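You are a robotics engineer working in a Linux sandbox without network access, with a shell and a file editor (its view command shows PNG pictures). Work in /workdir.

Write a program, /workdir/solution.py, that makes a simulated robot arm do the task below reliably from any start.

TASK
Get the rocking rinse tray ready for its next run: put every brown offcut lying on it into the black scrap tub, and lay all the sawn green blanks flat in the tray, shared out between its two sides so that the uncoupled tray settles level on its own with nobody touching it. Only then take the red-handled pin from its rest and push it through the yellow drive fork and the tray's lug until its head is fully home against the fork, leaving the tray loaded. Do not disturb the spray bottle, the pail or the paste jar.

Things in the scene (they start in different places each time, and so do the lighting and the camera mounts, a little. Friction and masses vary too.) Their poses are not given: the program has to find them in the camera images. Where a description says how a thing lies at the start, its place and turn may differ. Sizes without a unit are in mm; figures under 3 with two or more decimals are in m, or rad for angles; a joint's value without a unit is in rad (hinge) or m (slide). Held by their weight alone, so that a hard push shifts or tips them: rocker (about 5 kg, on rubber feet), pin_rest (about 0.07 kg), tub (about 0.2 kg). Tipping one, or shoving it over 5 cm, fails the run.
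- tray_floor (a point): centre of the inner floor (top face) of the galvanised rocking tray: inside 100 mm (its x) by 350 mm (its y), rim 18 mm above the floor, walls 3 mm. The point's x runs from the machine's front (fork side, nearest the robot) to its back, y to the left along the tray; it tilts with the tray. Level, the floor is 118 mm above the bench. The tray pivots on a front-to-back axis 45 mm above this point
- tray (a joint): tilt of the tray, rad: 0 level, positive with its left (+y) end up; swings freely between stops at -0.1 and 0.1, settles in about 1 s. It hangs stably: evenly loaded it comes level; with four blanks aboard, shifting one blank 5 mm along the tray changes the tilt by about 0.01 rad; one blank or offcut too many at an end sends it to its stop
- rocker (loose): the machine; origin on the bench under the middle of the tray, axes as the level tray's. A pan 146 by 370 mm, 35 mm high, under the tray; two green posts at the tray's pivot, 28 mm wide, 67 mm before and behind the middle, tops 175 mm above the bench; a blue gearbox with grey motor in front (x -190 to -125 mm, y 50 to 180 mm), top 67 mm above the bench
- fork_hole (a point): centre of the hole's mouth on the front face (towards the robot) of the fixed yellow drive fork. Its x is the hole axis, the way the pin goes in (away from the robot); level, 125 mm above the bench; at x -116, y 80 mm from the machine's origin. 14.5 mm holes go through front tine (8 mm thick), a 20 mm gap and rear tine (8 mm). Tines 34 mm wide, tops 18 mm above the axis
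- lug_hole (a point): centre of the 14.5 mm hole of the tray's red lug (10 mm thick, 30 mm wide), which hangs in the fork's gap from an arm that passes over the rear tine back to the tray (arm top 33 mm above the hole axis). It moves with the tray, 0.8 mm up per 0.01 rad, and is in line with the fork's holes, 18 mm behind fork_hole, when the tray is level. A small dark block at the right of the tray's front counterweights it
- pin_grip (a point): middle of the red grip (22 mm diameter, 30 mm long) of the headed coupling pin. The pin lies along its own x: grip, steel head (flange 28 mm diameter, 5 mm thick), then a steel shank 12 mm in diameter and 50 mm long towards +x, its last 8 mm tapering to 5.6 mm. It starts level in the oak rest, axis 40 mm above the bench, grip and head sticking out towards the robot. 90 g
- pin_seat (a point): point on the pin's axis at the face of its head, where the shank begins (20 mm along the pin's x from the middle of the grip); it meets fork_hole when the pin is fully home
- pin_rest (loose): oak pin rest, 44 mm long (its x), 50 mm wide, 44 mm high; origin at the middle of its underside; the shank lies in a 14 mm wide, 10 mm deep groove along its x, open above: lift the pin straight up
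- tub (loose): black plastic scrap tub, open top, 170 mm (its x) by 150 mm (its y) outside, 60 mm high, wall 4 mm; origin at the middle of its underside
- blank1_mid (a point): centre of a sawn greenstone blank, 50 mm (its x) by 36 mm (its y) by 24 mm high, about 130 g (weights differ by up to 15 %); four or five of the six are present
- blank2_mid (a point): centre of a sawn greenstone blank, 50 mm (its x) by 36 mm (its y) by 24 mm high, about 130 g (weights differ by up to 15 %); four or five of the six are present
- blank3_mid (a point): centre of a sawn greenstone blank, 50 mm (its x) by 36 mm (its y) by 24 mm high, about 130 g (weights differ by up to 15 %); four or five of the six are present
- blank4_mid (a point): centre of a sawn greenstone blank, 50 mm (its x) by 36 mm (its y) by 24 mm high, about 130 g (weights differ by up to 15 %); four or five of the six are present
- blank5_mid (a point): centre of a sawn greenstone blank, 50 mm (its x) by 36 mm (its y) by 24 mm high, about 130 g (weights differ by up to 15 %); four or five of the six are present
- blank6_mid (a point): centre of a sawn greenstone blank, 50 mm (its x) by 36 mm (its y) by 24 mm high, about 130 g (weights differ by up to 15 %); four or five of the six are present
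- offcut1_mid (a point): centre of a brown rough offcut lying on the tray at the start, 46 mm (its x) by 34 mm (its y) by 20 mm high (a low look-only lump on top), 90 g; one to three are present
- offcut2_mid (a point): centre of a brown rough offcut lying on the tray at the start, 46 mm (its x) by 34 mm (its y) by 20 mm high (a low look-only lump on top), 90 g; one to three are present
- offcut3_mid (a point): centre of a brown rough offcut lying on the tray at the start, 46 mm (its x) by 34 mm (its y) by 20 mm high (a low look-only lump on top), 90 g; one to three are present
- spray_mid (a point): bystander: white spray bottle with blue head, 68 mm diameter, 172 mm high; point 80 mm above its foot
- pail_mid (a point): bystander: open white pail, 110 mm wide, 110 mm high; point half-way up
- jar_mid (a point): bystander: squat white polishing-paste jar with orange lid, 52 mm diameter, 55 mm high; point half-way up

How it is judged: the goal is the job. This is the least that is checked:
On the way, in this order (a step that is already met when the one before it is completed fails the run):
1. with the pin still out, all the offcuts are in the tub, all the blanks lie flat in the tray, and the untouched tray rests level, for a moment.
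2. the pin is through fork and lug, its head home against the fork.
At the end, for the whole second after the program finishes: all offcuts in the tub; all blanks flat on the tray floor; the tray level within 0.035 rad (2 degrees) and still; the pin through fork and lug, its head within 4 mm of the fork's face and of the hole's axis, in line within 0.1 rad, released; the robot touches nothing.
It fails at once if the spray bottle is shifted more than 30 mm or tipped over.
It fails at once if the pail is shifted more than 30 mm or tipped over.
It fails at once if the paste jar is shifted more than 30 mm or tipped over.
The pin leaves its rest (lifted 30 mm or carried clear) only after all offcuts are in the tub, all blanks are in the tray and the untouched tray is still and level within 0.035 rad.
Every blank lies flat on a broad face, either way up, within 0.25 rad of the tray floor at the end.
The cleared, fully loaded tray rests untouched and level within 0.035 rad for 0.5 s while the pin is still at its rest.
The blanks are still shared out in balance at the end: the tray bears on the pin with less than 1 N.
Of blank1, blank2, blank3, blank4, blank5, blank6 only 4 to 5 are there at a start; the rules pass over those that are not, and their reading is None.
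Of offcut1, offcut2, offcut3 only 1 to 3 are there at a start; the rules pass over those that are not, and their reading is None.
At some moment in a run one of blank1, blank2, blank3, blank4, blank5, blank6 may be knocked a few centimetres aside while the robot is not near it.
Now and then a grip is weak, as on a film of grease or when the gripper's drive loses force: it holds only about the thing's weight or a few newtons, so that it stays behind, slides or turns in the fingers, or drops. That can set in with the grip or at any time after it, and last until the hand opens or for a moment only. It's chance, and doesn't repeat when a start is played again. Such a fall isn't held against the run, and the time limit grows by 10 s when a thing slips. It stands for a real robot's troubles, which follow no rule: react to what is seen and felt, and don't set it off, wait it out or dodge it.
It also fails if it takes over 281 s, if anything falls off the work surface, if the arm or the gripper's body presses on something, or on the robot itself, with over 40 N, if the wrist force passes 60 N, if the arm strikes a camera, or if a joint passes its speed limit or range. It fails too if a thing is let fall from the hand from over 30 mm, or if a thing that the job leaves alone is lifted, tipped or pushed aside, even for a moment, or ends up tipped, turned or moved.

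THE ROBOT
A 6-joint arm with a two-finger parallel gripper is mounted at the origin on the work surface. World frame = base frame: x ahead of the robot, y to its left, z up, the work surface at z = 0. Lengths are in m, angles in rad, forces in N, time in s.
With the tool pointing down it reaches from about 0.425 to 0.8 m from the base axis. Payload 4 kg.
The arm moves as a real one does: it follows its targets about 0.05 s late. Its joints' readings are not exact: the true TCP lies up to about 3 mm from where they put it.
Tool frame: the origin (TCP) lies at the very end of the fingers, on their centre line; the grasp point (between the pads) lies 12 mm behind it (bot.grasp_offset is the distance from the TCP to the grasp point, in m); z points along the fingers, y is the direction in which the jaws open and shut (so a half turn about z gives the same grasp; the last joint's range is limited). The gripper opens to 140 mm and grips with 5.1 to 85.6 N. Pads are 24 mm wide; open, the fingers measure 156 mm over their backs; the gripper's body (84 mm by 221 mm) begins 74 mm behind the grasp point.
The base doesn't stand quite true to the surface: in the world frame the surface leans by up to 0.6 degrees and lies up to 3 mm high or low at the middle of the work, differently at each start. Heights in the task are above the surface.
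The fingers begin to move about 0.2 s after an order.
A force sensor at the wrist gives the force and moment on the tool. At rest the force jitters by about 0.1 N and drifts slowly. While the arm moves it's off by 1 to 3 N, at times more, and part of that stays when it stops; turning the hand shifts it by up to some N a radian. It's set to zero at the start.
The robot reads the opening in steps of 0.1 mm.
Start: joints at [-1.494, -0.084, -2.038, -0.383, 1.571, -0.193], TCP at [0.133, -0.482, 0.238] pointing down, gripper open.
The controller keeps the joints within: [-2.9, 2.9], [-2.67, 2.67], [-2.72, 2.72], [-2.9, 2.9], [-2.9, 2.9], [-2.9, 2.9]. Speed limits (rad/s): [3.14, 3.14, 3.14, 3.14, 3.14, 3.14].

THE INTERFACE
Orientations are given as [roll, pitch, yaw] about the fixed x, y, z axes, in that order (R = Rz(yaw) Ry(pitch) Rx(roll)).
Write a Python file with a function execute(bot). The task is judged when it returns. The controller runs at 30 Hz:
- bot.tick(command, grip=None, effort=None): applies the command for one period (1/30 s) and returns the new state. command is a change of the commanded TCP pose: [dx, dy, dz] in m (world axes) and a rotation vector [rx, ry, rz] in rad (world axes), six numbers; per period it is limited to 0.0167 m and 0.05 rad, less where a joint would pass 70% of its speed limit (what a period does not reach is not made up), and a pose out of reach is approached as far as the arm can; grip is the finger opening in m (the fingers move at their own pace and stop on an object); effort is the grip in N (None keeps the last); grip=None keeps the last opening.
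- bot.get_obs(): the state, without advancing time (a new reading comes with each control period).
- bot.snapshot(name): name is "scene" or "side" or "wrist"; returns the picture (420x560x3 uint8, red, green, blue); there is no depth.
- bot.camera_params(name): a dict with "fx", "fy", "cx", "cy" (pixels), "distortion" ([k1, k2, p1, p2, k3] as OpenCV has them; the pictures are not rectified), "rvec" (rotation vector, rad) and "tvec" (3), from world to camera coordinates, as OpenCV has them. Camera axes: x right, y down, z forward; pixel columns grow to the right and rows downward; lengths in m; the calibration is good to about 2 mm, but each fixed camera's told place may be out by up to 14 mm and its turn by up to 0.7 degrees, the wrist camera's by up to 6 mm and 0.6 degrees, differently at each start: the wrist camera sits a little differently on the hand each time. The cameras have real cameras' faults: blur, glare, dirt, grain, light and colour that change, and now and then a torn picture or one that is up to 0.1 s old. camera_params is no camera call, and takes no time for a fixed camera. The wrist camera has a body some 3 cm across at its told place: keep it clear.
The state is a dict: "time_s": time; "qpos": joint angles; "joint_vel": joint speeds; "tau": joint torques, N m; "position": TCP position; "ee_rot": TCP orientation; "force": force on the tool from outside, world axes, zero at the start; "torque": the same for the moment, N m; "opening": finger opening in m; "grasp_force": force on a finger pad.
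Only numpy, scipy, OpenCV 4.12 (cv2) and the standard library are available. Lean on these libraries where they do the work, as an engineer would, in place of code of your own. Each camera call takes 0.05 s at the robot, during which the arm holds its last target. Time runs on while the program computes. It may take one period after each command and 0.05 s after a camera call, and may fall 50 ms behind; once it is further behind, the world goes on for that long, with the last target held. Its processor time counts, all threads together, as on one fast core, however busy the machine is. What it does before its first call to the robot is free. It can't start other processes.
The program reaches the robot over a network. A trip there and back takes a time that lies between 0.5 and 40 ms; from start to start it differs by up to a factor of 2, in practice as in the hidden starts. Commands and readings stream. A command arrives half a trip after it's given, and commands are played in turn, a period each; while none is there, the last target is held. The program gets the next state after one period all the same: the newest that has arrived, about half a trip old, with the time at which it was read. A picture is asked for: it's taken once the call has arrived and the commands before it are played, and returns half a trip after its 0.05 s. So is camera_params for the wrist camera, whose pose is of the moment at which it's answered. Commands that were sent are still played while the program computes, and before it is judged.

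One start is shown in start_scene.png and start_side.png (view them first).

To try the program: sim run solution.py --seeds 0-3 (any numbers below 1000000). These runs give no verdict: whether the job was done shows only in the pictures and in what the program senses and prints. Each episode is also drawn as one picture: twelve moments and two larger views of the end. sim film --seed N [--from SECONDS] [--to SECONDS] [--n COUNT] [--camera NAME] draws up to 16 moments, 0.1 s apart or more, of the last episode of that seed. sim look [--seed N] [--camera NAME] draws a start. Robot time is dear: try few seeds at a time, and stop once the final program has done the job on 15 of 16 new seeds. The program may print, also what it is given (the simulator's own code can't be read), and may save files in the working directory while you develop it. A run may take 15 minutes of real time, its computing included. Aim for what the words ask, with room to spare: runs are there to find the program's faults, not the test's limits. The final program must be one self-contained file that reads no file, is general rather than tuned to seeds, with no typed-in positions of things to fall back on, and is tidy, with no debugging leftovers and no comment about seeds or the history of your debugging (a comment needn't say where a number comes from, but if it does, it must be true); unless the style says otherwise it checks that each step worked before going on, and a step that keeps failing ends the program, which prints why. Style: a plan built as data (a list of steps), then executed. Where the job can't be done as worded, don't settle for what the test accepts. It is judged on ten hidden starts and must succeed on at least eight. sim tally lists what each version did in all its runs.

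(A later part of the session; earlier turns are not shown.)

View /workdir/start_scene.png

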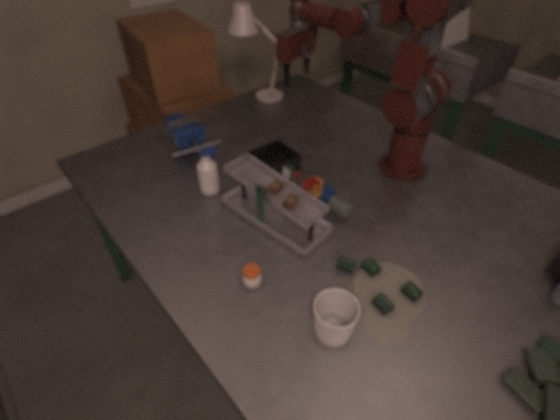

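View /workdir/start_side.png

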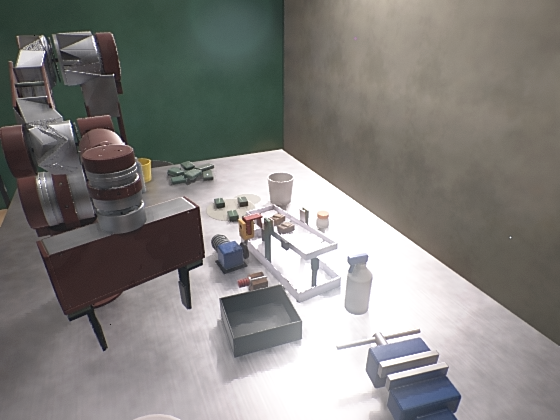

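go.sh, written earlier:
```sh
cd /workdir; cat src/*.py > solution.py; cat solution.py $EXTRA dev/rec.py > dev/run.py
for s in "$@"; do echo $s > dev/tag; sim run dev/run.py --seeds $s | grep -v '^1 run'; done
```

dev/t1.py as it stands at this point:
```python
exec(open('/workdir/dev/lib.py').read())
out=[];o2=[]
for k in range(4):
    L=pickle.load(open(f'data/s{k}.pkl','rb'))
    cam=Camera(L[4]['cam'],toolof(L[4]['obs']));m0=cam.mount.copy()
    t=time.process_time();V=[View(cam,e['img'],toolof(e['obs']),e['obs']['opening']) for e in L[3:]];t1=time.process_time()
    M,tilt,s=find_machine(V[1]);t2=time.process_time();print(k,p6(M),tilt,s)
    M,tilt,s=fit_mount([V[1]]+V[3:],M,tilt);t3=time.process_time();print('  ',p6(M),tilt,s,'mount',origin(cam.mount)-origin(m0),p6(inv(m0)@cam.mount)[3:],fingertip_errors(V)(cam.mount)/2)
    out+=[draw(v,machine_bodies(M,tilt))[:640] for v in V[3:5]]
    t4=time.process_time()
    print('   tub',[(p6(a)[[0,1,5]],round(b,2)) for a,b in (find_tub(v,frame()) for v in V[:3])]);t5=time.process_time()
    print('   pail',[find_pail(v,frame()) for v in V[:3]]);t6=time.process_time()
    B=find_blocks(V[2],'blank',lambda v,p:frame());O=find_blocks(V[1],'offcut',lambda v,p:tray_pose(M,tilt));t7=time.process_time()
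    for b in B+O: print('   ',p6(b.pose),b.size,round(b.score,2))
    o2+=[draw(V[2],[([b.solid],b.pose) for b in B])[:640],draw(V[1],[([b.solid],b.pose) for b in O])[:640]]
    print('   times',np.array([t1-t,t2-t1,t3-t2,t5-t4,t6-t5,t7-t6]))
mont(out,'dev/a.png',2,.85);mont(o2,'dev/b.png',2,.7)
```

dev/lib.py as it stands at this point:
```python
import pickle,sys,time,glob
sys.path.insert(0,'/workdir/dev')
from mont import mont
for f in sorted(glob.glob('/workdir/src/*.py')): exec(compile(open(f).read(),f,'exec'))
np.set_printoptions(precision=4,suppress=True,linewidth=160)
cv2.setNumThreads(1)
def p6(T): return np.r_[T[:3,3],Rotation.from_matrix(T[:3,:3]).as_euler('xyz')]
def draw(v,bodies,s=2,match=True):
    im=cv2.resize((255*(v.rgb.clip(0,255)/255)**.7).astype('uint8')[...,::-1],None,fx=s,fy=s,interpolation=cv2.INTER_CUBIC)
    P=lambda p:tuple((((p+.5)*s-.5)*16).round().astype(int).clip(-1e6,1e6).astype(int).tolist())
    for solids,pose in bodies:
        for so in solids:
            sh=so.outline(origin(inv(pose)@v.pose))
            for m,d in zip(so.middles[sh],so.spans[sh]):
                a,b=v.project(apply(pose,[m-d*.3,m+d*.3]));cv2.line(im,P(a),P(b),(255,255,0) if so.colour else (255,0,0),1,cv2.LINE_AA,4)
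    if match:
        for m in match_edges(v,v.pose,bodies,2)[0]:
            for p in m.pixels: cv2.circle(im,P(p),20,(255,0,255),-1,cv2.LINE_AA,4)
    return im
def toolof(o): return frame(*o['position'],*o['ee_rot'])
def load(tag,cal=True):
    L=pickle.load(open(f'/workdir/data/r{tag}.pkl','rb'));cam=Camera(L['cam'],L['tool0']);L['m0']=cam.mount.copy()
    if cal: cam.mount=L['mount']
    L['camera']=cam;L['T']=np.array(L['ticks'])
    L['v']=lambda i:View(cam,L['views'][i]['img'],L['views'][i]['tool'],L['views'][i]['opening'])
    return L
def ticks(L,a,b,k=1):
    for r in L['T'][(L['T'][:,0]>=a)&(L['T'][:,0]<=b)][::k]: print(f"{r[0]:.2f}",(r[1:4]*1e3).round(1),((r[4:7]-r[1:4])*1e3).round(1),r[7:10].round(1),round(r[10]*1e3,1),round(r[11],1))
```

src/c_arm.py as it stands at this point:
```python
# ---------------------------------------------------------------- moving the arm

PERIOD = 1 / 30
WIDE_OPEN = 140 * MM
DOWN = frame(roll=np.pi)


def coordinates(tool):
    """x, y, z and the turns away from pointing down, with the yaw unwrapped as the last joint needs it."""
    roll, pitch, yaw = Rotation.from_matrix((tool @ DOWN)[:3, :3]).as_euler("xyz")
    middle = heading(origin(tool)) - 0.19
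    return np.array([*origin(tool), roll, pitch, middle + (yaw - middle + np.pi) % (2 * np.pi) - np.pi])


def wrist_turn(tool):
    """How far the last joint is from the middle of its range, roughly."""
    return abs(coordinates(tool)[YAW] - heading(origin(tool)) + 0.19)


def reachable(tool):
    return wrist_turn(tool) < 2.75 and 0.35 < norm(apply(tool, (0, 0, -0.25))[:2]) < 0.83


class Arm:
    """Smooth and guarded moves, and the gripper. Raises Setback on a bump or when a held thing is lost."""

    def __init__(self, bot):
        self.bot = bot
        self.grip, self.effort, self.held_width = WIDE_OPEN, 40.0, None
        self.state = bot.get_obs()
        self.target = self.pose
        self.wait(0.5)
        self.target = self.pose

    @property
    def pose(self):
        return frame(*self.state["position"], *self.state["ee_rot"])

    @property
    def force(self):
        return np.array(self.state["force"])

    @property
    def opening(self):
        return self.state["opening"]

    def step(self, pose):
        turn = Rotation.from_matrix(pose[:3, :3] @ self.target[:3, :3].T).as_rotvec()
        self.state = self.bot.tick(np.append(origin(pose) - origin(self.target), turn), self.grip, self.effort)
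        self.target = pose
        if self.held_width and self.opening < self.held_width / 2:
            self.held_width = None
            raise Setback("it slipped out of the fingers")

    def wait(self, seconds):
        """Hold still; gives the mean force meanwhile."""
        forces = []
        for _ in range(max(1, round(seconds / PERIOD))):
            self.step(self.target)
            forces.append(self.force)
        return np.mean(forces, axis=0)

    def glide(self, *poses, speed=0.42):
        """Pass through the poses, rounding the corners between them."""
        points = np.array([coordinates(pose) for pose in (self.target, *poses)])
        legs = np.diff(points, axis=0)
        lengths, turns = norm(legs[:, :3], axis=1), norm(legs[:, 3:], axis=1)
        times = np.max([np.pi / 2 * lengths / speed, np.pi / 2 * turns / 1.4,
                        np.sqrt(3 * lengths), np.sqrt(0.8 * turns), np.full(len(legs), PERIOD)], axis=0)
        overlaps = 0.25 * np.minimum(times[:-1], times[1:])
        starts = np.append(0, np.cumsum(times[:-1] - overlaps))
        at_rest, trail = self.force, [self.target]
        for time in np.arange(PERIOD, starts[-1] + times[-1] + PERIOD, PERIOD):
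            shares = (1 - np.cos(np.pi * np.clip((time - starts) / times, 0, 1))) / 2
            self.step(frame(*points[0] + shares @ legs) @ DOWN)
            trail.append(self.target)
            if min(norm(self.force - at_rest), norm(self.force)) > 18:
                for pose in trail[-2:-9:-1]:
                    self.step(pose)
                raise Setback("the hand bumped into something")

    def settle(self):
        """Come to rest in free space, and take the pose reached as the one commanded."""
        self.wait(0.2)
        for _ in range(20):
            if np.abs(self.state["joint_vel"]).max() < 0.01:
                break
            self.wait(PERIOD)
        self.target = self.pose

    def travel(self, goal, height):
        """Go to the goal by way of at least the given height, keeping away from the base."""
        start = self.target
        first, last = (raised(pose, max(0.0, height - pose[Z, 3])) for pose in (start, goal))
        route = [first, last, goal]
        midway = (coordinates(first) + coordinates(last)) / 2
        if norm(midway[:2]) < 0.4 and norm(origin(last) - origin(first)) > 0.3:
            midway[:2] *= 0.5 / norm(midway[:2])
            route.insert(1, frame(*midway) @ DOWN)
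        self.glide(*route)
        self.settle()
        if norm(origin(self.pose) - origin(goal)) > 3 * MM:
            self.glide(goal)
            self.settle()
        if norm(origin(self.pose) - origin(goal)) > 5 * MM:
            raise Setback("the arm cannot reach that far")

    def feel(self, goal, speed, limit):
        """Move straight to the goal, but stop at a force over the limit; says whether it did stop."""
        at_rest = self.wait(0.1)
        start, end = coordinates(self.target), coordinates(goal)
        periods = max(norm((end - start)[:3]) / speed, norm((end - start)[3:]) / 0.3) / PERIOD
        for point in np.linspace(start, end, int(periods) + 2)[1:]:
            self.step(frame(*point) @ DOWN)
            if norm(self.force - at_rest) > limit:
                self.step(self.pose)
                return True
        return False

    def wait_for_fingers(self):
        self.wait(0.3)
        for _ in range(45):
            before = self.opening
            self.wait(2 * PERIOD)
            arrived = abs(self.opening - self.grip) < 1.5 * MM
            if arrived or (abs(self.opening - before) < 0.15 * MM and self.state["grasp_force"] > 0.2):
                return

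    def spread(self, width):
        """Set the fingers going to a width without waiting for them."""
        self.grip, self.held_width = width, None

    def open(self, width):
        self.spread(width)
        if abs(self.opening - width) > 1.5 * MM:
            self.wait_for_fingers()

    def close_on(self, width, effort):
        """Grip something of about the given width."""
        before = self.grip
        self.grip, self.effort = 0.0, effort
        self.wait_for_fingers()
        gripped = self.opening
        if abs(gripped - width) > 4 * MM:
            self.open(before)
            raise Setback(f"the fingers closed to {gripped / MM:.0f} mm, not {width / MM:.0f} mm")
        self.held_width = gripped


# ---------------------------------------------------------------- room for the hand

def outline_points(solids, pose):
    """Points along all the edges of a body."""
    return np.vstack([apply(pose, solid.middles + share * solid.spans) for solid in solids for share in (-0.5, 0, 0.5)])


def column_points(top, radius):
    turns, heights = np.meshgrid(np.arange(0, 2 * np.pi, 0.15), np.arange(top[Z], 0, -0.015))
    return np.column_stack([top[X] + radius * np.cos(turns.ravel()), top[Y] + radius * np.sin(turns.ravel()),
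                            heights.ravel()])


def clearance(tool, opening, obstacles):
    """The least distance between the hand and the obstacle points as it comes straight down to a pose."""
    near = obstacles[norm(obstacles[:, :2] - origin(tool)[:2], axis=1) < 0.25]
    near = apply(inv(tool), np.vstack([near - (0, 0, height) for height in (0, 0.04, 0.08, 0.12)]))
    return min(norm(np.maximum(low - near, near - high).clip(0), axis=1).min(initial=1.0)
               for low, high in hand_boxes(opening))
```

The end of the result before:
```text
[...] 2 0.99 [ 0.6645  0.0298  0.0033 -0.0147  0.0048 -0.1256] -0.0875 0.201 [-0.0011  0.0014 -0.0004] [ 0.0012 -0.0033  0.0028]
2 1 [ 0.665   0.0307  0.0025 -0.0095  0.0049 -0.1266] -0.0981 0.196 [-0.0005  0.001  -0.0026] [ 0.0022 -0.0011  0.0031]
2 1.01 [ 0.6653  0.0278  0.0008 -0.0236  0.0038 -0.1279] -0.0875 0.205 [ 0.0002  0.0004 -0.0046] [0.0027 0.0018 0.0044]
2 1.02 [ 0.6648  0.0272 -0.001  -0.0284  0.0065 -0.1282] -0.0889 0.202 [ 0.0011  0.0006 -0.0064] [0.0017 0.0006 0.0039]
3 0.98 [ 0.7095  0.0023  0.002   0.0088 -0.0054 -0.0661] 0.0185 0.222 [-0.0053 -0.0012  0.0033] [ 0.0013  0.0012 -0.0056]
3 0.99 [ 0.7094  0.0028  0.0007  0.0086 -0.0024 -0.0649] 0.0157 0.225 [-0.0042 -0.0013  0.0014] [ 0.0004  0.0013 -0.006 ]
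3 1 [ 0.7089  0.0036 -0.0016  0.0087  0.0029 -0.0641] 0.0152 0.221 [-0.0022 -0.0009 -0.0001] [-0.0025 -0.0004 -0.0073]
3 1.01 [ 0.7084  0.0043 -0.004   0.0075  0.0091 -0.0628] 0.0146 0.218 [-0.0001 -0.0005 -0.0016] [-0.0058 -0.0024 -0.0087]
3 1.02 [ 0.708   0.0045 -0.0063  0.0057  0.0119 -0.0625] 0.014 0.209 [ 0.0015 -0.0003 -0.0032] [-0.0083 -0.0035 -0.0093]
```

```bash
cd /workdir; cat > dev/t3.py <<'E'
exec(open('/workdir/dev/lib.py').read())
L=load(0);M=L['machine']
o=[]
for i in (1,2,3,4,5,6,7):
    v=L['v'](i)
    fit=fit_edges([v],lambda x:machine_bodies(M@frame(*x[:3],yaw=x[3]),-.016),[.003]*3+[.01],(4,3,2,2))
    print(i,fit.values*1e3,fit.support,fit_edges([v],lambda x:machine_bodies(M,-.016),[1],(2,)).support)
    x=fit.values
    if i in (2,3,4,5): o.append(draw(v,machine_bodies(M@frame(*x[:3],yaw=x[3]),-.016),4)[150:1150,450:2000])
mont(o[:2],'dev/a.png',1,1)
print(L['cam'], L['m0'])
E
OPENBLAS_NUM_THREADS=1 python3 dev/t3.py
```

View /workdir/dev/a.png

```text
1 [-0.0256 -0.2073 -0.0743 -1.4575] 0.591304347826087 0.5675675675675675
2 [-0.3548  0.1009 -1.0784 -2.648 ] 0.424 0.31746031746031744
3 [ 0.7735 -0.4477  1.2486  6.949 ] 0.32592592592592595 0.25
4 [ 0.3623  0.7902 -0.334   4.5156] 0.34285714285714286 0.3262411347517731
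5 [-0.0484  0.4144 -0.8274  4.34  ] 0.3617021276595745 0.34965034965034963
6 [ 0.2709 -0.1172  1.0767  0.3031] 0.6517857142857143 0.6160714285714286
7 [ 0.2644 -0.1353  1.0714 -0.0596] 0.6517857142857143 0.6106194690265486
{'fx': 378.34999999999997, 'fy': 378.175, 'cx': 280.375, 'cy': 209.85, 'distortion': array([-0.028 ,  0.0185,  0.    ,  0.    ,  0.    ]), 'rvec': array([-0.4142,  3.0507,  0.4134]), 'tvec': array([-0.0226,  0.445 ,  0.5572])} [[-0.     -0.9652 -0.2614  0.0775]
 [ 1.     -0.      0.      0.023 ]
 [-0.     -0.2614  0.9652 -0.1817]
 [ 0.      0.      0.      1.    ]]
```

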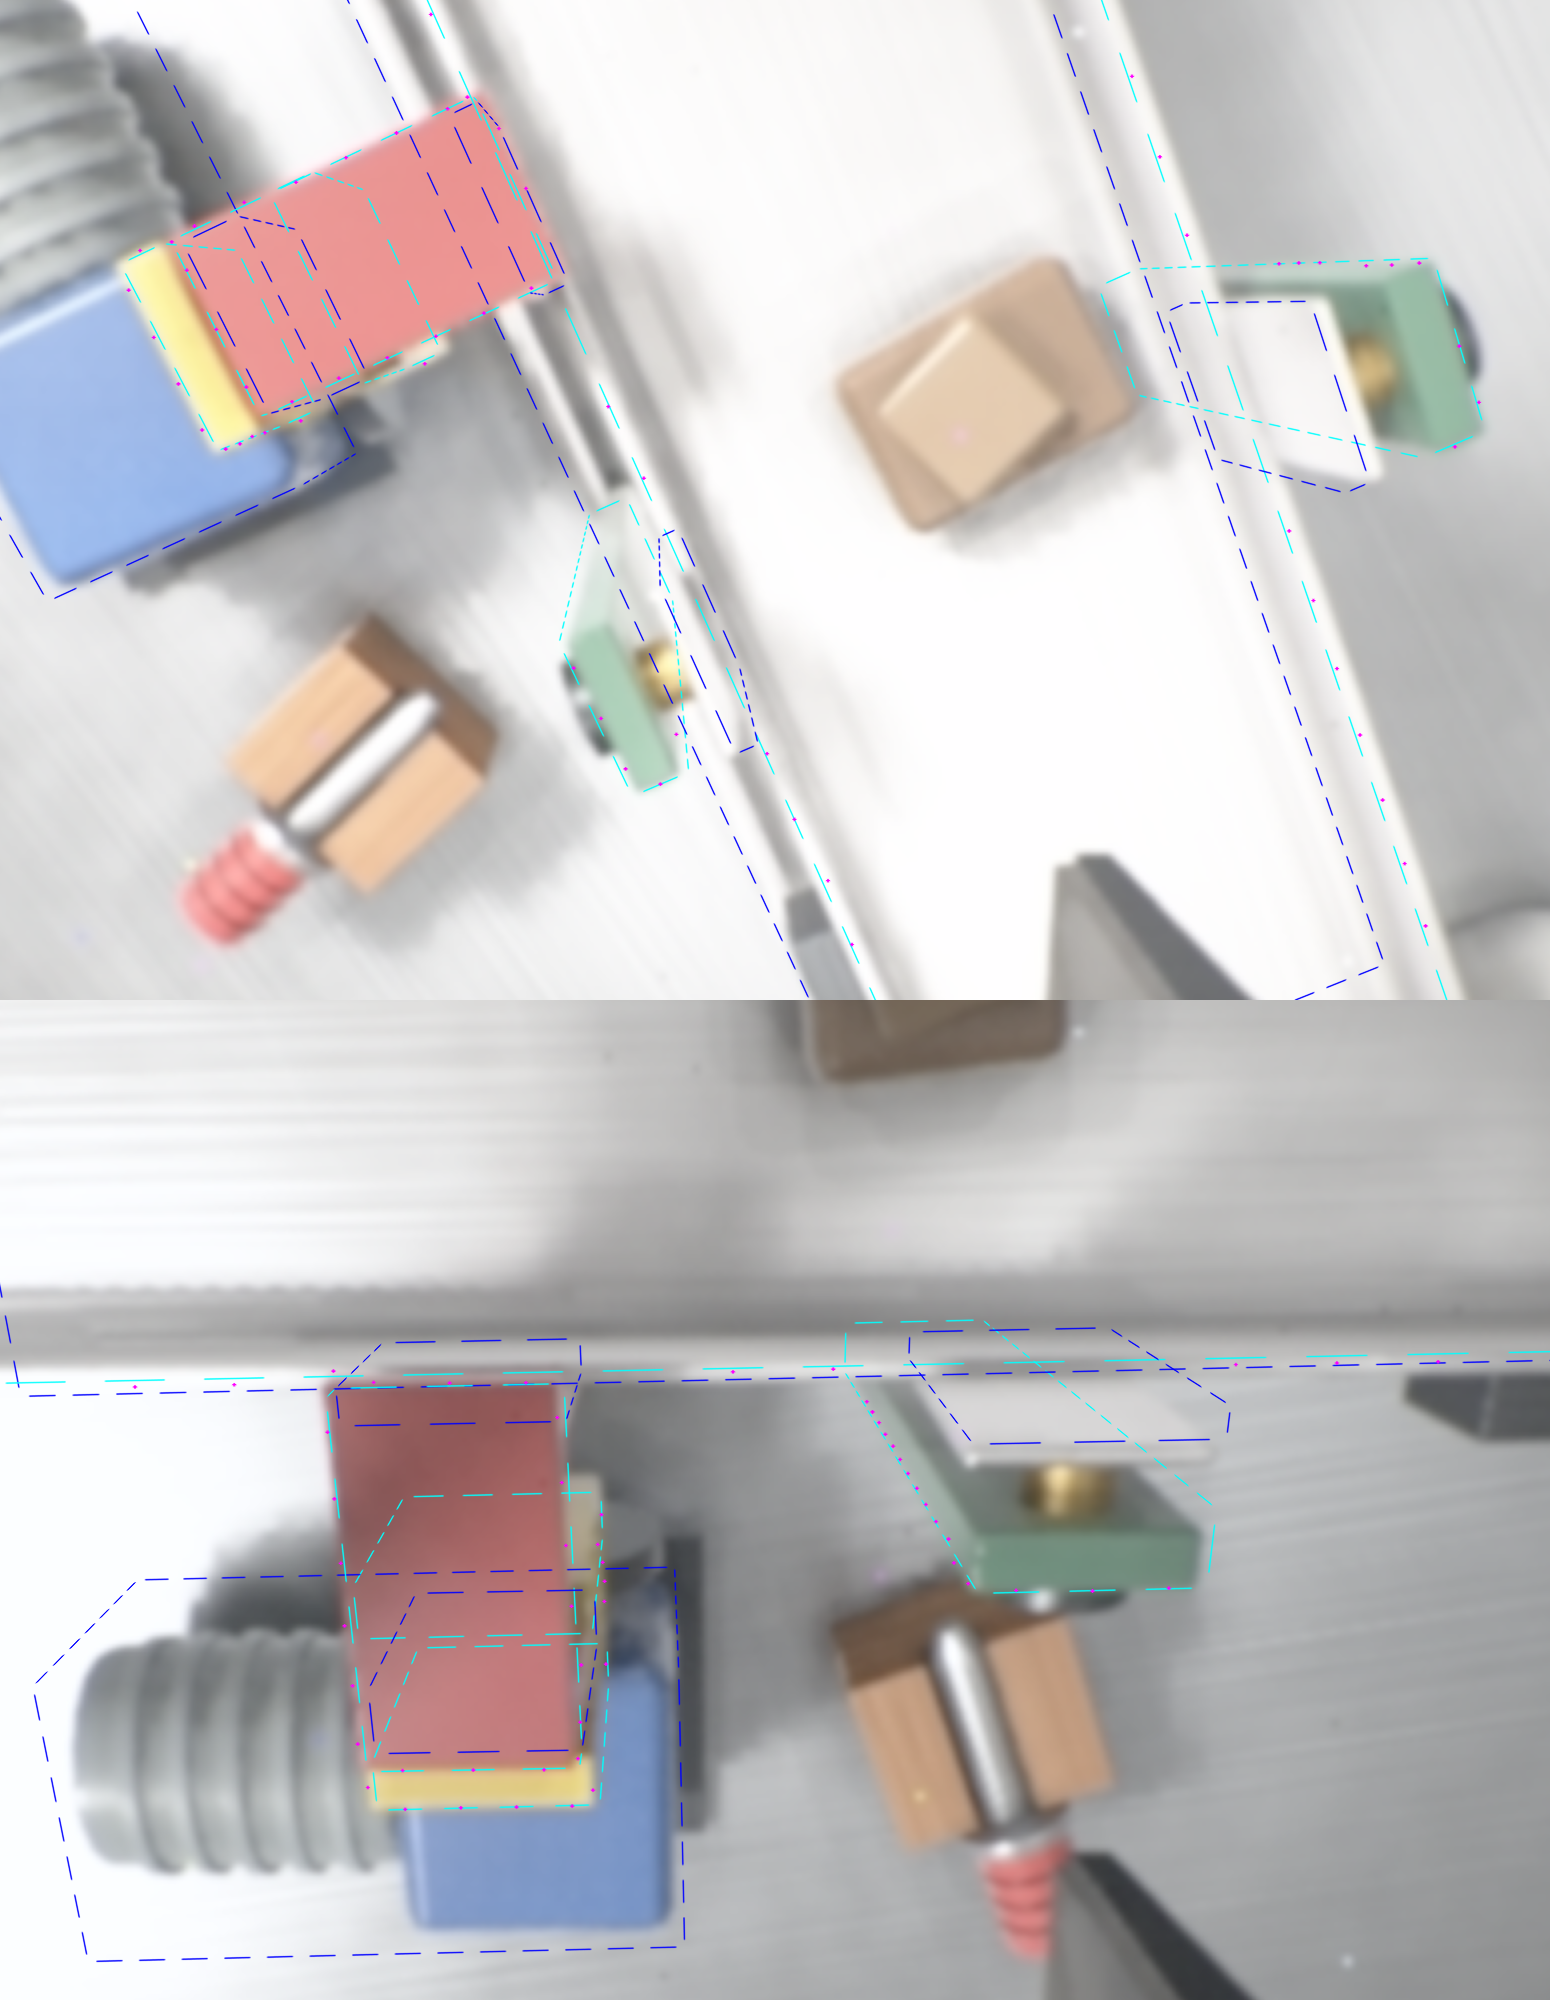

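```bash
cd /workdir; cat > dev/ed.py <<'E'
import re
class F:
    def __init__(s,p): s.p='/workdir/src/'+p;s.s=open(s.p).read()
    def __enter__(s): return s
    def __exit__(s,e,*a):
        if e is None: open(s.p,'w').write(s.s)
    def r(s,a,b):
        assert s.s.count(a)==1,(s.s.count(a),a);s.s=s.s.replace(a,b)
    def between(s,a,b,new):
        i=s.s.index(a);j=s.s.index(b,i+1);s.s=s.s[:i]+new+s.s[j:]
E
python3 - <<'E'
exec(open('dev/ed.py').read())
with F('c_arm.py') as f:
    f.r("self.wait(0.5)\n","self.wait(0.9)\n")
    f.between("    def glide(","    def travel(",'''    def glide(self, *poses, speed=0.48):
        """Pass through the poses with least jerk, rounding the corners between them."""
        points = np.array([coordinates(pose) for pose in (self.target, *poses)])
        legs = np.diff(points, axis=0)
        legs = legs[norm(legs, axis=1) > 1e-5]
        if not len(legs):
            return
        lengths, turns = norm(legs[:, :3], axis=1), norm(legs[:, 3:], axis=1)
        times = np.max([1.875 * lengths / speed, 1.875 * turns / 1.45, np.sqrt(5 * lengths), np.sqrt(turns)], axis=0)
        overlaps = 0.35 * np.minimum(times[:-1], times[1:])
        starts = np.append(0, np.cumsum(times[:-1] - overlaps))
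        at_rest, trail = self.force, [self.pose]
        for time in np.arange(PERIOD, starts[-1] + times[-1] + PERIOD, PERIOD):
            phases = np.clip((time - starts) / times, 0, 1)
            self.step(frame(*points[0] + (phases ** 3 * (10 - 15 * phases + 6 * phases ** 2)) @ legs) @ DOWN)
            trail.append(self.pose)
            if min(norm(self.force - at_rest), norm(self.force)) > 18:
                for pose in trail[:-6:-1]:
                    self.step(pose)
                self.settle()
                raise Setback("the hand bumped into something")

    def settle(self):
        """Come to rest in free space; if the controller cut a command short, carry on from the pose reached."""
        positions = []
        for _ in range(30):
            self.wait(PERIOD)
            positions.append(origin(self.pose))
            if len(positions) > 5 and np.ptp(positions[-5:], axis=0).max() < 0.2 * MM:
                break
        miss = coordinates(self.pose) - coordinates(self.target)
        if norm(miss[:3]) > 1.2 * MM or norm(miss[3:]) > 0.004:
            self.target = self.pose

''')
    f.between("    def feel(","    def wait_for_fingers(",'''    def feel(self, goal, speed, limit):
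        """Move straight to the goal, but stop at a force over the limit; says whether it did stop."""
        at_rest = self.wait(0.1)
        start, end = coordinates(self.target), coordinates(goal)
        periods = max(norm((end - start)[:3]) / speed, norm((end - start)[3:]) / 0.3) / PERIOD
        paces = np.convolve(np.ones(int(periods) + 1), np.hanning(10))
        for share in np.cumsum(paces) / paces.sum():
            self.step(frame(*start + share * (end - start)) @ DOWN)
            if norm(self.force - at_rest) > limit:
                self.step(self.pose)
                return True
        return False

''')
E
cat > dev/probe.py <<'E'

def _probe(job):
    a=job.arm
    for spot,d,turn,lean in [((-60,0),.33,-2.2,-.1),((-30,0),.36,-1.0,.2),((-30,0),.33,0,0),((-30,20),.33,1.4,-.2),((-60,20),.3,2.4,-.1),((-30,0),.33,.2,.2)]:
        p=apply(job.machine,np.append(np.array(spot)*MM,.138));job.look_at(p,d,heading(p)+turn,lean)
    a.spread(0.002)
    for n,T in [('fork',job.machine@frame(-.121,.08,.143)),('post',job.machine@frame(.072,0,.175)),('floor',job.machine@frame(0,0,.118)),('bench',job.machine@frame(-.16,.225,0))]:
        if n=='floor': continue
        a.travel(raised(T@DOWN,.015),.215);r=a.feel(raised(T@DOWN,-.012),.015,5);z=a.pose[2,3];f=a.wait(.3)
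        print(n,r,origin(T),'touch',z,a.pose[2,3],f);job.rise()
PLAN=PLAN[:2]+[Step('probe',_probe,lambda j:True,1)]
E
EXTRA=dev/probe.py bash dev/go.sh 0 1 4; for s in 0 1 4; do cp data/r$s.pkl data/rp$s.pkl; cat data/r$s.txt; done
```

```text
seed 0: ran (40.32 s, 0.33 s of it while the program computed)
  peaks (forces smoothed over 0.04 s; joint_speed as a share of its limit): {'wrist_N': 27.86, 'joint_speed': 0.56}
  printed:
      4.7 s  find the machine: done
     13.7 s  calibrate the wrist camera: done
    fork True [ 0.5117 -0.0517  0.1457] touch 0.14694051207832842 0.14693279643629864 [-12.3314   1.6267  11.1165]
    post True [ 0.6912 -0.1596  0.174 ] touch 0.17895120662985628 0.17900705661227945 [-7.8144  0.9577  6.2865]
    bench True [0.4924 0.0987 0.0042] touch 0.00478532662183131 0.004795641980320163 [-16.5442  -1.1163  23.881 ]
     39.0 s  probe: done
seed 0 drawn, picture: /workdir/pics/film_8_0.png
seed 1: ran (42.26 s, 0.35 s of it while the program computed)
  peaks (forces smoothed over 0.04 s; joint_speed as a share of its limit): {'wrist_N': 28.15, 'joint_speed': 0.53}
  printed:
      5.9 s  find the machine: done
     15.2 s  calibrate the wrist camera: done
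    fork True [0.4986 0.0472 0.1437] touch 0.14515885982681306 0.14519386913373797 [-7.6531  2.2792  9.1244]
    post True [ 0.7011 -0.0055  0.1735] touch 0.17646709292983448 0.1764679343290199 [-1.3723  1.9353  2.8861]
    bench True [0.4384 0.1852 0.0011] touch 0.0026356030156592155 0.0027079244525319273 [-2.8848  1.4312  3.918 ]
     41.0 s  probe: done
seed 1 drawn, picture: /workdir/pics/film_9_1.png
seed 4: ran (42.82 s, 0.32 s of it while the program computed)
  peaks (forces smoothed over 0.04 s; joint_speed as a share of its limit): {'wrist_N': 16.1, 'joint_speed': 0.53}
  printed:
      5.9 s  find the machine: done
     15.7 s  calibrate the wrist camera: done
    fork True [0.5565 0.1271 0.1455] touch 0.1478452849749051 0.1478167909523387 [-4.6528 -1.2169  6.6243]
    post True [0.7382 0.0231 0.1749] touch 0.17952639861839736 0.17961597829062284 [-2.6044 -0.3862  4.291 ]
    bench True [0.5338 0.2746 0.0015] touch 0.004775274255231115 0.00496111301685908 [ 0.1882 -0.7663  1.8237]
     41.5 s  probe: done
seed 4 drawn, picture: /workdir/pics/film_10_4.png
   4.7 v1 find_machine (array([ 0.614 , -0.1488,  0.0012,  0.    ,  0.    , -0.1433]), 0.0005, 0.56)
  13.7 v5 fit_mount (array([ 0.6173, -0.1475,  0.0002,  0.0064,  0.0161, -0.1483]), -0.0134, 0.36)
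   5.9 v1 find_machine (array([ 0.6243, -0.0106,  0.0015,  0.    ,  0.    ,  0.1368]), 0.0553, 0.69)
  15.2 v5 fit_mount (array([ 0.6277, -0.0158, -0.0006, -0.0007,  0.012 ,  0.1375]), 0.058, 0.41)
   5.9 v1 find_machine (array([ 0.6658,  0.0336, -0.0008,  0.    ,  0.    , -0.1239]), -0.1171, 0.67)
  15.7 v5 fit_mount (array([ 0.6634,  0.0309,  0.0012, -0.0114,  0.0181, -0.1295]), -0.1025, 0.35)
```

```bash
cd /workdir; cat > dev/t4.py <<'E'
exec(open('/workdir/dev/lib.py').read())
L=load('p0');T=L['T'];i=T[:,9].argmax();j=np.where((T[:,9]>8)&(T[:,0]>T[i,0]-1))[0][0];ticks(L,T[j,0]-.2,T[j,0]+.3)
names=['ft','rt','p1','p2','pan','gear','rim','arm']
D0=np.array([[-116,-108,63,97,91,143],[-88,-80,63,97,91,143],[-72,-62,-14,14,35,175],[62,72,-14,14,35,175],[-73,73,-185,185,0,35],[-184,-128,52,108,10,67],[-53,53,-178,178,-3,18],[-103,-50,65,95,34,40]],float)
cols=['yellow','yellow','green','green','steel','blue','steel','red']
free=[(0,4),(1,4),(2,0),(2,1),(3,0),(3,1),(5,0),(5,1),(5,2),(5,3),(5,4),(5,5),(6,4),(7,1),(7,4),(4,4),(4,0),(4,1),(6,0),(6,1)]
def mk(D):
    S=[box(d[0:2],d[2:4],d[4:6],c,(14 if c=='steel' else 6)*MM) for d,c in zip(D,cols)]
    return S[:6]+[box((-180,-132),(108,178),(10,62))],S[6:]+TRAY[2:]
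R=[]
for tag in ('p0','p1','p4'):
    L=load(tag);R.append(dict(V=[L['v'](i) for i in range(1,len(L['views']))],M=L['machine'],t=L['views'][-1]['tilt'],cam=L['camera'],m0=L['m0']))
D=D0.copy();K=np.zeros(3);K0=R[0]['cam'].matrix.copy()
FK=float(sys.argv[1])
for reach in (4,3,2,2,2):
    A,B=mk(D);ms=[]
    for k,r in enumerate(R):
        for v in r['V']:
            for m in match_edges(v,v.pose,[(A,r['M']),(B,tray_pose(r['M'],r['t']))],reach)[0]:
                if len(m.points):
                    si=[i for i in (range(6) if m.body==0 else (6,7)) if ((m.points>=D[i,0::2]*MM-1e-6)&(m.points<=D[i,1::2]*MM+1e-6)).all()][0]
                    J=np.zeros((len(m.points),3,len(free)))
                    for q,(a,b) in enumerate(free):
                        if a==si: J[:,b//2,q]=np.abs(m.points[:,b//2]-D[a,b]*MM)<1e-6
                    ms.append((k,m,J*MM,si))
    sp=np.array([.006]*3+[.02,.02,.03,.03]+[.006]*3+[.01]*3)
    def res(x,raw=False):
        out=[];P=[]
        for k,r in enumerate(R):
            v=x[13*k:13*k+13]*sp;M=r['M']@frame(*v[:6]);P.append(([M,tray_pose(M,r['t']+v[6])],inv(r['cam'].mount@frame(*v[7:]))))
        for k,m,J,si in ms:
            p=m.view.camera.pixels(apply(P[k][1]@inv(m.view.tool)@P[k][0][m.body],m.points+J@x[42:]));p=(p-[280,210])*(1+x[39+k]*FK)+[280,210]
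            out.append(((p-m.pixels)*m.normals).sum(1))
        if raw: return out
        e=np.concatenate(out);return np.r_[e/(1+(e/(.3*reach))**2)**.35,x*.3]
    x=least_squares(res,np.zeros(42+len(free)),method='lm',max_nfev=400).x
    for k,r in enumerate(R):
        v=x[13*k:13*k+13]*sp;r['M']=r['M']@frame(*v[:6]);r['t']+=v[6];r['cam'].mount=r['cam'].mount@frame(*v[7:]);r['cam'].matrix[[0,1],[0,1]]*=1+x[39+k]*FK
E_=res(x,True)
for i,n in enumerate(names):
    e=np.concatenate([e for e,m in zip(E_,ms) if m[3]==i]);print(n,D[i].round(1),len(e),e.mean().round(2),np.median(abs(e)).round(2))
TZ=[(.1469,.1790,.0048),(.1452,.1765,.0026),(.1478,.1795,.0048)]
for r,tz in zip(R,TZ):
    print(p6(r['M']),round(r['t'],4),origin(r['cam'].mount)-origin(r['m0']),p6(inv(r['m0'])@r['cam'].mount)[3:],r['cam'].matrix[0,0],'tips',fingertip_errors(r['V'])(r['cam'].mount)[[1,4]]/2,'touch-pred',np.array(tz)-apply(r['M'],[(-.112,.08,.143),(.067,0,.175),(-.16,.225,0)])[:,2])
    A,B=mk(D)
    print([ (fit_edges([v],lambda x:[(A,r['M']@frame(*x)),(B,tray_pose(r['M']@frame(*x),r['t']))],[.003]*3,(2,2)).values*1e3).round(1).tolist() for v in r['V']])
E
OPENBLAS_NUM_THREADS=1 python3 dev/t4.py 0 & OPENBLAS_NUM_THREADS=1 python3 dev/t4.py 0.01 | tail -14 > dev/o2; wait; cat dev/o2
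```

```text
37.48 [493.6  98.9   8.8] [-1.9 -0.3 -1.3] [-2.2 -1.1 -0.2] 2.0 0.0
37.51 [493.5  98.9   8.3] [-1.9 -0.3 -1.3] [-2.1 -1.3 -0.2] 2.0 0.0
37.54 [493.5  98.9   7.8] [-1.9 -0.3 -1.3] [-2.2 -1.5 -0. ] 2.0 0.0
37.58 [493.5  98.9   7.3] [-1.8 -0.3 -1.3] [-2.2 -1.1  0.1] 2.0 0.0
37.61 [493.4  98.8   6.8] [-1.8 -0.3 -1.3] [-2.4 -1.  -0.2] 2.0 0.0
37.64 [493.4  98.8   6.3] [-1.8 -0.3 -1.3] [-2.5 -1.   0.1] 2.0 0.0
37.67 [493.4  98.8   5.8] [-1.7 -0.3 -1. ] [-11.6  -1.4  13. ] 2.0 6.0
37.71 [491.7  98.6   4.9] [ 0.   0.  -0.1] [-23.2  -1.8  29.2] 2.0 14.9
37.74 [491.7  98.6   4.9] [ 0.   0.  -0.1] [-21.6  -1.6  28.1] 2.0 14.0
37.77 [491.7  98.6   4.9] [ 0.   0.  -0.1] [-16.6  -1.   24. ] 2.0 11.8
37.81 [491.7  98.6   4.9] [ 0.   0.  -0.1] [-15.5  -1.   22.5] 2.0 11.0
37.84 [491.7  98.6   4.9] [ 0.   0.  -0.1] [-14.9  -1.2  22.4] 2.0 10.9
37.88 [491.7  98.6   4.9] [ 0.  -0.  -0.1] [-16.2  -0.9  23.7] 2.0 11.7
37.91 [491.7  98.6   4.9] [ 0.   0.  -0.1] [-16.4  -1.3  24. ] 2.0 11.8
37.94 [491.7  98.6   4.9] [ 0.   0.  -0.1] [-15.9  -1.1  23.6] 2.0 11.5
ft [-116. -108.   63.   97.   91.  143.] 373 0.03 0.21
rt [-88. -80.  63.  97.  91. 143.] 114 0.04 0.38
p1 [-72. -62. -14.  14.  35. 175.] 364 -0.08 0.42
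p2 [ 62.  72. -14.  14.  35. 175.] 318 -0.02 0.38
pan [ -73.   73. -185.  185.    0.   35.] 465 0.08 0.31
gear [-184. -128.   52.  108.   10.   67.] 505 0.03 0.51
rim [ -53.   53. -178.  178.   -3.   18.] 990 0.05 0.23
arm [-103.  -50.   65.   95.   34.   40.] 813 0.08 0.36
[ 0.6192 -0.1481  0.0036  0.0043  0.0004 -0.1463] -0.0224 [ 0.0035 -0.0022  0.0024] [0.004  0.0073 0.0038] 378.34999999999997 tips [1.263  0.8346] touch-pred [-0.0001  0.0004  0.0001]
[[0.2, 0.0, 0.9], [0.2, 0.0, 0.9], [1.3, -0.5, 2.8], [0.1, 0.5, -1.2], [0.3, 0.2, -0.1], [0.2, -0.2, 0.0], [0.4, 0.2, 0.7], [0.2, -0.0, 0.1], [0.4, -0.0, 1.6], [0.1, -0.1, 0.6], [0.1, -0.0, -0.1]]
[ 0.6276 -0.0165  0.0012 -0.0015  0.0103  0.1314] 0.0543 [0.0031 0.0043 0.0013] [0.003  0.0017 0.0052] 378.34999999999997 tips [1.6863 0.0891] touch-pred [-0.      0.001   0.0001]
[[0.3, -0.2, 0.3], [0.2, 0.1, 0.2], [1.1, -0.5, 2.2], [-0.1, 0.4, -0.6], [0.3, 0.3, -0.9], [0.3, -0.2, 0.1], [0.5, -0.1, 0.0], [0.3, -0.2, 0.2], [0.5, 0.1, 0.2], [0.1, -0.1, 0.8], [0.3, 0.1, -0.4]]
[ 0.6653  0.0311  0.0046 -0.0061  0.0053 -0.1258] -0.1025 [-0.0008  0.001  -0.0045] [0.0045 0.     0.0015] 378.34999999999997 tips [1.0548 1.6299] touch-pred [0.0001 0.0003 0.0007]
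[[0.4, -0.4, 0.1], [0.2, 0.2, 0.2], [0.4, -0.0, 0.8], [0.1, 0.1, -0.3], [0.4, 0.2, -0.4], [0.3, -0.7, 0.6], [0.4, -0.0, 0.8], [0.2, -0.0, -0.2], [0.2, -0.0, 0.3], [0.3, 0.1, 0.2], [0.2, -0.1, -0.2]]
ft [-116. -108.   63.   97.   91.  143.] 369 0.02 0.2
rt [-88. -80.  63.  97.  91. 143.] 113 0.05 0.44
p1 [-72. -62. -14.  14.  35. 175.] 359 -0.05 0.42
p2 [ 62.  72. -14.  14.  35. 175.] 317 -0.02 0.38
pan [ -73.   73. -185.  185.    0.   35.] 466 0.07 0.3
gear [-184. -128.   52.  108.   10.   67.] 507 0.05 0.53
rim [ -53.   53. -178.  178.   -3.   18.] 990 0.05 0.24
arm [-103.  -50.   65.   95.   34.   40.] 797 0.08 0.36
[ 0.6192 -0.1481  0.0036  0.0045  0.0006 -0.1462] -0.0223 [ 0.0036 -0.0022  0.002 ] [0.0041 0.0074 0.0037] 378.90662275514416 tips [1.3171 0.8614] touch-pred [-0.0001  0.0004  0.0001]
[[0.2, 0.0, 0.8], [0.2, 0.1, 0.9], [1.2, -0.5, 2.7], [0.1, 0.6, -1.4], [0.2, 0.2, 0.0], [0.2, -0.2, 0.0], [0.4, 0.2, 0.7], [0.2, -0.0, 0.1], [0.4, -0.0, 1.7], [0.1, -0.1, 0.5], [0.1, -0.0, -0.2]]
[ 0.6276 -0.0165  0.0012 -0.0015  0.0104  0.1314] 0.0543 [0.003  0.0043 0.0015] [0.003  0.0018 0.0053] 378.06046876309085 tips [1.7283 0.0509] touch-pred [-0.      0.001   0.0001]
[[0.3, -0.2, 0.4], [0.2, 0.1, 0.2], [1.1, -0.5, 2.2], [-0.1, 0.4, -0.6], [0.3, 0.3, -0.9], [0.3, -0.2, 0.1], [0.5, -0.1, 0.0], [0.3, -0.2, 0.2], [0.6, 0.1, 0.3], [0.1, -0.1, 0.8], [0.3, 0.1, -0.4]]
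[ 0.6653  0.0311  0.0045 -0.0061  0.0056 -0.1253] -0.1024 [-0.0009  0.001  -0.0038] [0.0043 0.0003 0.0011] 377.55286932937213 tips [0.7436 1.2953] touch-pred [0.0001 0.0004 0.0008]
[[0.3, -0.4, 0.3], [0.2, 0.1, 0.1], [0.4, 0.1, 0.8], [0.1, 0.1, -0.3], [0.3, 0.2, -0.4], [0.2, -0.7, 0.7], [0.4, -0.1, 0.9], [0.3, -0.0, -0.1], [0.2, -0.0, 0.3], [0.3, 0.1, 0.2], [0.2, -0.1, -0.1]]
```

```bash
cd /workdir; sed -i 's/^    for k,r in enumerate(R):\n        v=x//' dev/t4.py; python3 - <<'E'
s=open('/workdir/dev/t4.py').read()
s=s.replace("E_=res(x,True)","    for q,(a,b) in enumerate(free): D[a,b]+=x[42+q]\nE_=res(x*0+np.r_[np.zeros(42),x[42:]],True)")
open('/workdir/dev/t4.py','w').write(s)
E
OPENBLAS_NUM_THREADS=1 python3 dev/t4.py 0 | tail -14; python3 - <<'E'
exec(open('/workdir/dev/lib.py').read())
for tag in('p0','p1'):
    L=load(tag);T=L['T'];ticks(L,0,1,4)
    for v in L['views']: ticks(L,v['t']-.01,v['t']+.01)
    ticks(L,L['views'][3]['t']-1.2,L['views'][3]['t'],2)
E
```

```text
ft [-116.  -108.    63.    97.    84.4  143. ] 376 -0.01 0.21
rt [-88.  -80.   63.   97.   83.9 143. ] 126 0.1 0.31
p1 [-70.6 -63.5 -14.   14.   35.  175. ] 384 0.06 0.44
p2 [ 64.4  71.  -14.   14.   35.  175. ] 322 0.12 0.37
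pan [ -69.2   72.8 -185.   185.    -6.7   35. ] 574 0.11 0.5
gear [-188.2 -125.8   51.   108.6    8.4   64.2] 773 -0.04 0.44
rim [ -52.8   53.3 -178.   178.    -2.6   18. ] 982 0.03 0.25
arm [-103.   -47.8   65.    95.    39.2   40. ] 892 -0.03 0.3
[ 0.6194 -0.1482  0.0036  0.0038 -0.001  -0.1468] -0.0223 [ 0.0039 -0.0023  0.0025] [0.0026 0.0075 0.0043] 378.34999999999997 tips [1.3537 0.7822] touch-pred [0.0001 0.0003 0.0005]
[[-0.2, -0.1, 0.3], [-0.1, 0.2, 0.4], [0.2, -0.0, 0.4], [-0.0, 0.4, -0.8], [-0.0, 0.1, -0.1], [-0.0, -0.0, -0.1], [0.2, -0.1, 0.3], [0.0, -0.0, -0.0], [0.2, -0.2, 0.8], [-0.1, -0.0, 0.3], [-0.1, -0.1, -0.3]]
[ 0.6277 -0.0165  0.0015 -0.0016  0.0091  0.1317] 0.0542 [0.0031 0.0041 0.0012] [0.003  0.0023 0.005 ] 378.34999999999997 tips [ 1.9976 -0.0083] touch-pred [-0.0001  0.0007  0.    ]
[[0.0, -0.1, 0.0], [-0.2, 0.1, -0.1], [0.3, -0.1, 0.6], [-0.1, 0.0, 0.2], [0.1, 0.1, -0.3], [0.0, -0.0, 0.2], [0.1, -0.1, 0.3], [0.1, -0.2, 0.0], [0.1, -0.2, -0.3], [-0.0, 0.0, 0.2], [-0.1, 0.0, -0.4]]
[ 0.6652  0.0312  0.0042 -0.0057  0.0063 -0.1261] -0.103 [-0.0002  0.0008 -0.0041] [0.0024 0.0002 0.0023] 378.34999999999997 tips [1.0771 1.2156] touch-pred [0.0003 0.0007 0.0009]
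[[0.0, -0.3, -0.1], [-0.0, 0.2, 0.1], [0.0, 0.1, 0.1], [-0.0, 0.1, -0.1], [-0.1, 0.1, -0.2], [0.2, -0.2, -0.0], [0.2, -0.0, 0.6], [-0.0, -0.1, -0.1], [-0.0, -0.1, 0.1], [0.1, 0.1, 0.0], [-0.0, -0.2, -0.2]]
0.03 [ 133.2 -480.6  237.4] [-0. -0.  0.] [0.3 0.  0. ] 140.5 0.0
0.17 [ 133.2 -480.6  237.4] [-0. -0. -0.] [0.1 0.1 0.1] 140.5 0.0
0.30 [ 133.2 -480.6  237.4] [-0. -0.  0.] [-0.2  0.  -0. ] 140.1 0.0
0.43 [ 133.2 -480.6  237.4] [-0. -0.  0.] [-0.1 -0.  -0. ] 140.0 0.0
0.57 [ 133.2 -480.6  237.4] [-0. -0.  0.] [-0.1 -0.3 -0.1] 140.0 0.0
0.70 [ 133.2 -480.6  237.4] [-0. -0.  0.] [-0.3 -0.1  0.1] 140.0 0.0
0.83 [ 133.2 -480.6  237.4] [-0. -0.  0.] [-0.1 -0.1  0.2] 140.0 0.0
0.98 [ 133.5 -480.5  237.5] [-0.3 -0.2 -0.1] [-0.  -0.1  0. ] 140.0 0.0
2.83 [ 398.6 -286.   361. ] [ 0.1 -0.1  0. ] [-1.5 -0.3 -0.7] 140.0 0.0
4.67 [550.   0. 360.] [ 0.2 -0.2 -0. ] [-2.4 -1.2 -0.9] 140.0 0.0
6.62 [ 531.9 -144.3  230.1] [ 0.3 -0.1  0.1] [-2.3 -3.   0. ] 140.0 0.0
8.87 [516.7 -60.1 187.5] [ 0.7 -0.   0.5] [-2.4 -0.9  0.1] 140.0 0.0
11.54 [604.6 -94.7 238.4] [ 0.2  0.  -0.4] [ 0.5 -0.5 -0.1] 140.0 0.0
13.72 [ 599.2 -114.   220.8] [0.3 0.1 0.1] [ 1.2 -2.7  0.7] 140.0 0.0
15.51 [ 601.5 -135.5  298.9] [ 0.2  0.1 -0.3] [ 1.6 -1.8  0.1] 140.0 0.0
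17.56 [584.9 -57.7 311.4] [0.3 0.2 0.3] [-0.4 -0.2 -0.5] 140.0 0.0
19.30 [ 546.4 -109.6  294.2] [ 0.2 -0.1  0.1] [-2.3 -0.7  0.1] 140.0 0.0
21.61 [ 564.2 -132.9  301.2] [0.3 0.  0.1] [-2.3 -3.4  0.2] 140.0 0.0
23.49 [ 567.6 -166.3  269.2] [0.2 0.1 0. ] [ 0.1 -3.9  0.4] 140.0 0.0
26.84 [ 510.6 -117.7  281.1] [0.2 0.  0.2] [-2.5 -1.2 -0.3] 140.0 0.0
7.68 [519.1 -73.7 217.4] [ 1.  -3.8  1.3] [-4.2 -1.3  0.6] 140.0 0.0
7.75 [518.3 -69.3 216.6] [ 0.9 -3.2  1.2] [-3.7 -0.7  0.8] 140.0 0.0
7.82 [517.7 -65.7 216. ] [ 0.8 -2.6  1. ] [-2.   0.2 -0.2] 140.0 0.0
7.88 [517.2 -63.1 215.5] [ 0.6 -1.8  0.9] [-2.2 -0.3  1.3] 140.0 0.0
7.95 [516.9 -61.4 215.2] [ 0.5 -1.2  0.7] [-2.6 -0.5  0.6] 140.0 0.0
8.02 [516.7 -60.5 215.1] [ 0.4 -0.6  0.6] [-2.6 -1.4  0.2] 140.0 0.0
8.08 [516.7 -60.1 213.3] [ 0.3 -0.2  2.1] [-2.2 -0.5  0.6] 140.0 0.0
8.15 [516.7 -60.1 207.1] [ 1.2 -0.2  7.4] [-3.1 -1.2  1.9] 140.0 0.0
8.22 [516.7 -60.1 198. ] [ 2.3 -0.5 10.8] [-2.6 -0.4  3.1] 140.0 0.0
8.28 [516.7 -60.1 190.6] [ 0.9 -0.2  7.2] [-1.3 -0.8 -0.6] 140.0 0.0
8.35 [516.7 -60.1 187.6] [-1.2  0.4  0.4] [-3.6 -2.1 -0.9] 140.0 0.0
8.42 [516.7 -60.1 187.5] [-1.7  0.6 -2.7] [-2.9 -0.7 -1.7] 140.0 0.0
8.48 [516.7 -60.1 187.5] [ 0.   0.2 -0.5] [-2.4 -1.2  1.7] 140.0 0.0
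8.55 [516.7 -60.1 187.5] [ 0.7 -0.1  0.4] [-2.4 -1.   0.4] 140.0 0.0
8.62 [516.7 -60.1 187.5] [0.6 0.  0.3] [-2.5 -1.2 -0. ] 140.0 0.0
8.87 [516.7 -60.1 187.5] [ 0.7 -0.   0.5] [-2.4 -0.9  0.1] 140.0 0.0
0.03 [ 132.9 -477.2  232.6] [-0.  0. -0.] [-0.2 -0.1  0.1] 140.5 0.0
0.17 [ 132.9 -477.2  232.6] [-0. -0.  0.] [-0.1  0.3  0.1] 140.5 0.0
0.30 [ 132.9 -477.2  232.6] [-0.  -0.   0.1] [-0.3 -0.1 -0. ] 140.1 0.0
0.43 [ 132.9 -477.2  232.6] [-0.  0.  0.] [-0.2  0.  -0.3] 140.0 0.0
0.57 [ 132.9 -477.2  232.6] [-0.  0.  0.] [0.  0.1 0.1] 140.0 0.0
0.70 [ 132.9 -477.2  232.6] [-0. -0.  0.] [-0.   0.3 -0.1] 140.0 0.0
0.83 [ 132.9 -477.2  232.6] [-0. -0.  0.] [-0.1  0.1  0.1] 140.0 0.0
0.98 [ 133.1 -477.   232.8] [-0.3 -0.2 -0.1] [-0.2  0.1 -0.1] 140.0 0.0
4.08 [ 398.8 -284.7  360. ] [ 0.2  0.1 -0.1] [0.2 1.1 0.4] 140.0 0.0
5.89 [550.   0. 360.] [ 0.2 -0.2  0.2] [-0.2  1.8  0.1] 140.0 0.0
8.09 [541.5 -26.6 230.4] [0.2 0.1 0. ] [-0.9  2.6  0.4] 140.0 0.0
10.33 [507.4  51.1 187.8] [0.6 0.1 0.6] [ 0.7  1.7 -0.4] 140.0 0.0
13.01 [602.4  37.6 238.8] [ 0.1  0.  -0.3] [-0.6 -0.4 -0.2] 140.0 0.0
15.18 [600.2  16.  221.2] [0.3 0.1 0.3] [-2.1  0.  -0.4] 140.0 0.0
16.98 [612.7 -14.5 296.6] [ 0.2  0.1 -0.2] [-1.4 -0.4 -0. ] 140.0 0.0
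19.02 [581.3  65.4 309.5] [ 0.3 -0.1  0.5] [0.1 0.3 0.5] 140.0 0.0
20.77 [551.1   9.8 292.1] [0.2 0.1 0.3] [0.7 1.8 0.2] 140.0 0.0
23.07 [566.5 -12.6 298.9] [0.2 0.  0.2] [-1.2  3.4 -0.1] 140.0 0.0
24.95 [577.3 -51.2 266.8] [0.1 0.1 0.1] [-2.4  2.  -0. ] 140.0 0.0
28.28 [517.   -5.3 279.2] [0.2 0.  0.3] [0.5 2.  0.3] 140.0 0.0
9.16 [513.   38.4 217.5] [ 1.9 -3.5  1.4] [0.1 2.7 0.4] 140.0 0.0
9.22 [511.2  42.5 216.7] [ 1.7 -3.   1.3] [2.  2.3 0.3] 140.0 0.0
9.29 [509.7  45.8 216. ] [ 1.4 -2.3  1.1] [ 1.1  3.2 -0.3] 140.0 0.0
9.36 [508.7  48.2 215.6] [ 1.1 -1.7  0.9] [ 0.2  1.3 -0.2] 140.0 0.0
9.43 [508.   49.8 215.2] [ 0.8 -1.1  0.8] [ 0.3  2.6 -0.4] 140.0 0.0
9.49 [507.6  50.7 215.1] [ 0.5 -0.6  0.7] [ 0.4  2.3 -1. ] 140.0 0.0
9.56 [507.5  51.  213.5] [ 0.4 -0.1  2.1] [0.8 2.3 0.2] 140.0 0.0
9.62 [507.4  51.1 207.4] [ 1.2 -0.   7.3] [0.3 1.4 1.9] 140.0 0.0
9.69 [507.4  51.1 198.5] [ 2.3 -0.1 10.8] [2.2 1.9 2.7] 140.0 0.0
9.76 [507.4  51.1 191. ] [ 1.  -0.   7.4] [1.2 1.6 0.6] 140.0 0.0
9.82 [507.4  51.1 188. ] [-1.2  0.1  0.7] [ 1.1  2.2 -1.5] 140.0 0.0
9.89 [507.4  51.1 187.8] [-1.8  0.2 -2.6] [ 0.3  1.7 -2.4] 140.0 0.0
9.96 [507.4  51.1 187.8] [-0.1  0.2 -0.5] [0.3 1.9 0.4] 140.0 0.0
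10.03 [507.4  51.1 187.8] [0.7 0.  0.5] [ 0.6  1.7 -0.1] 140.0 0.0
10.09 [507.4  51.1 187.8] [0.5 0.1 0.3] [ 0.7  2.  -0.5] 140.0 0.0
10.33 [507.4  51.1 187.8] [0.6 0.1 0.6] [ 0.7  1.7 -0.4] 140.0 0.0
```

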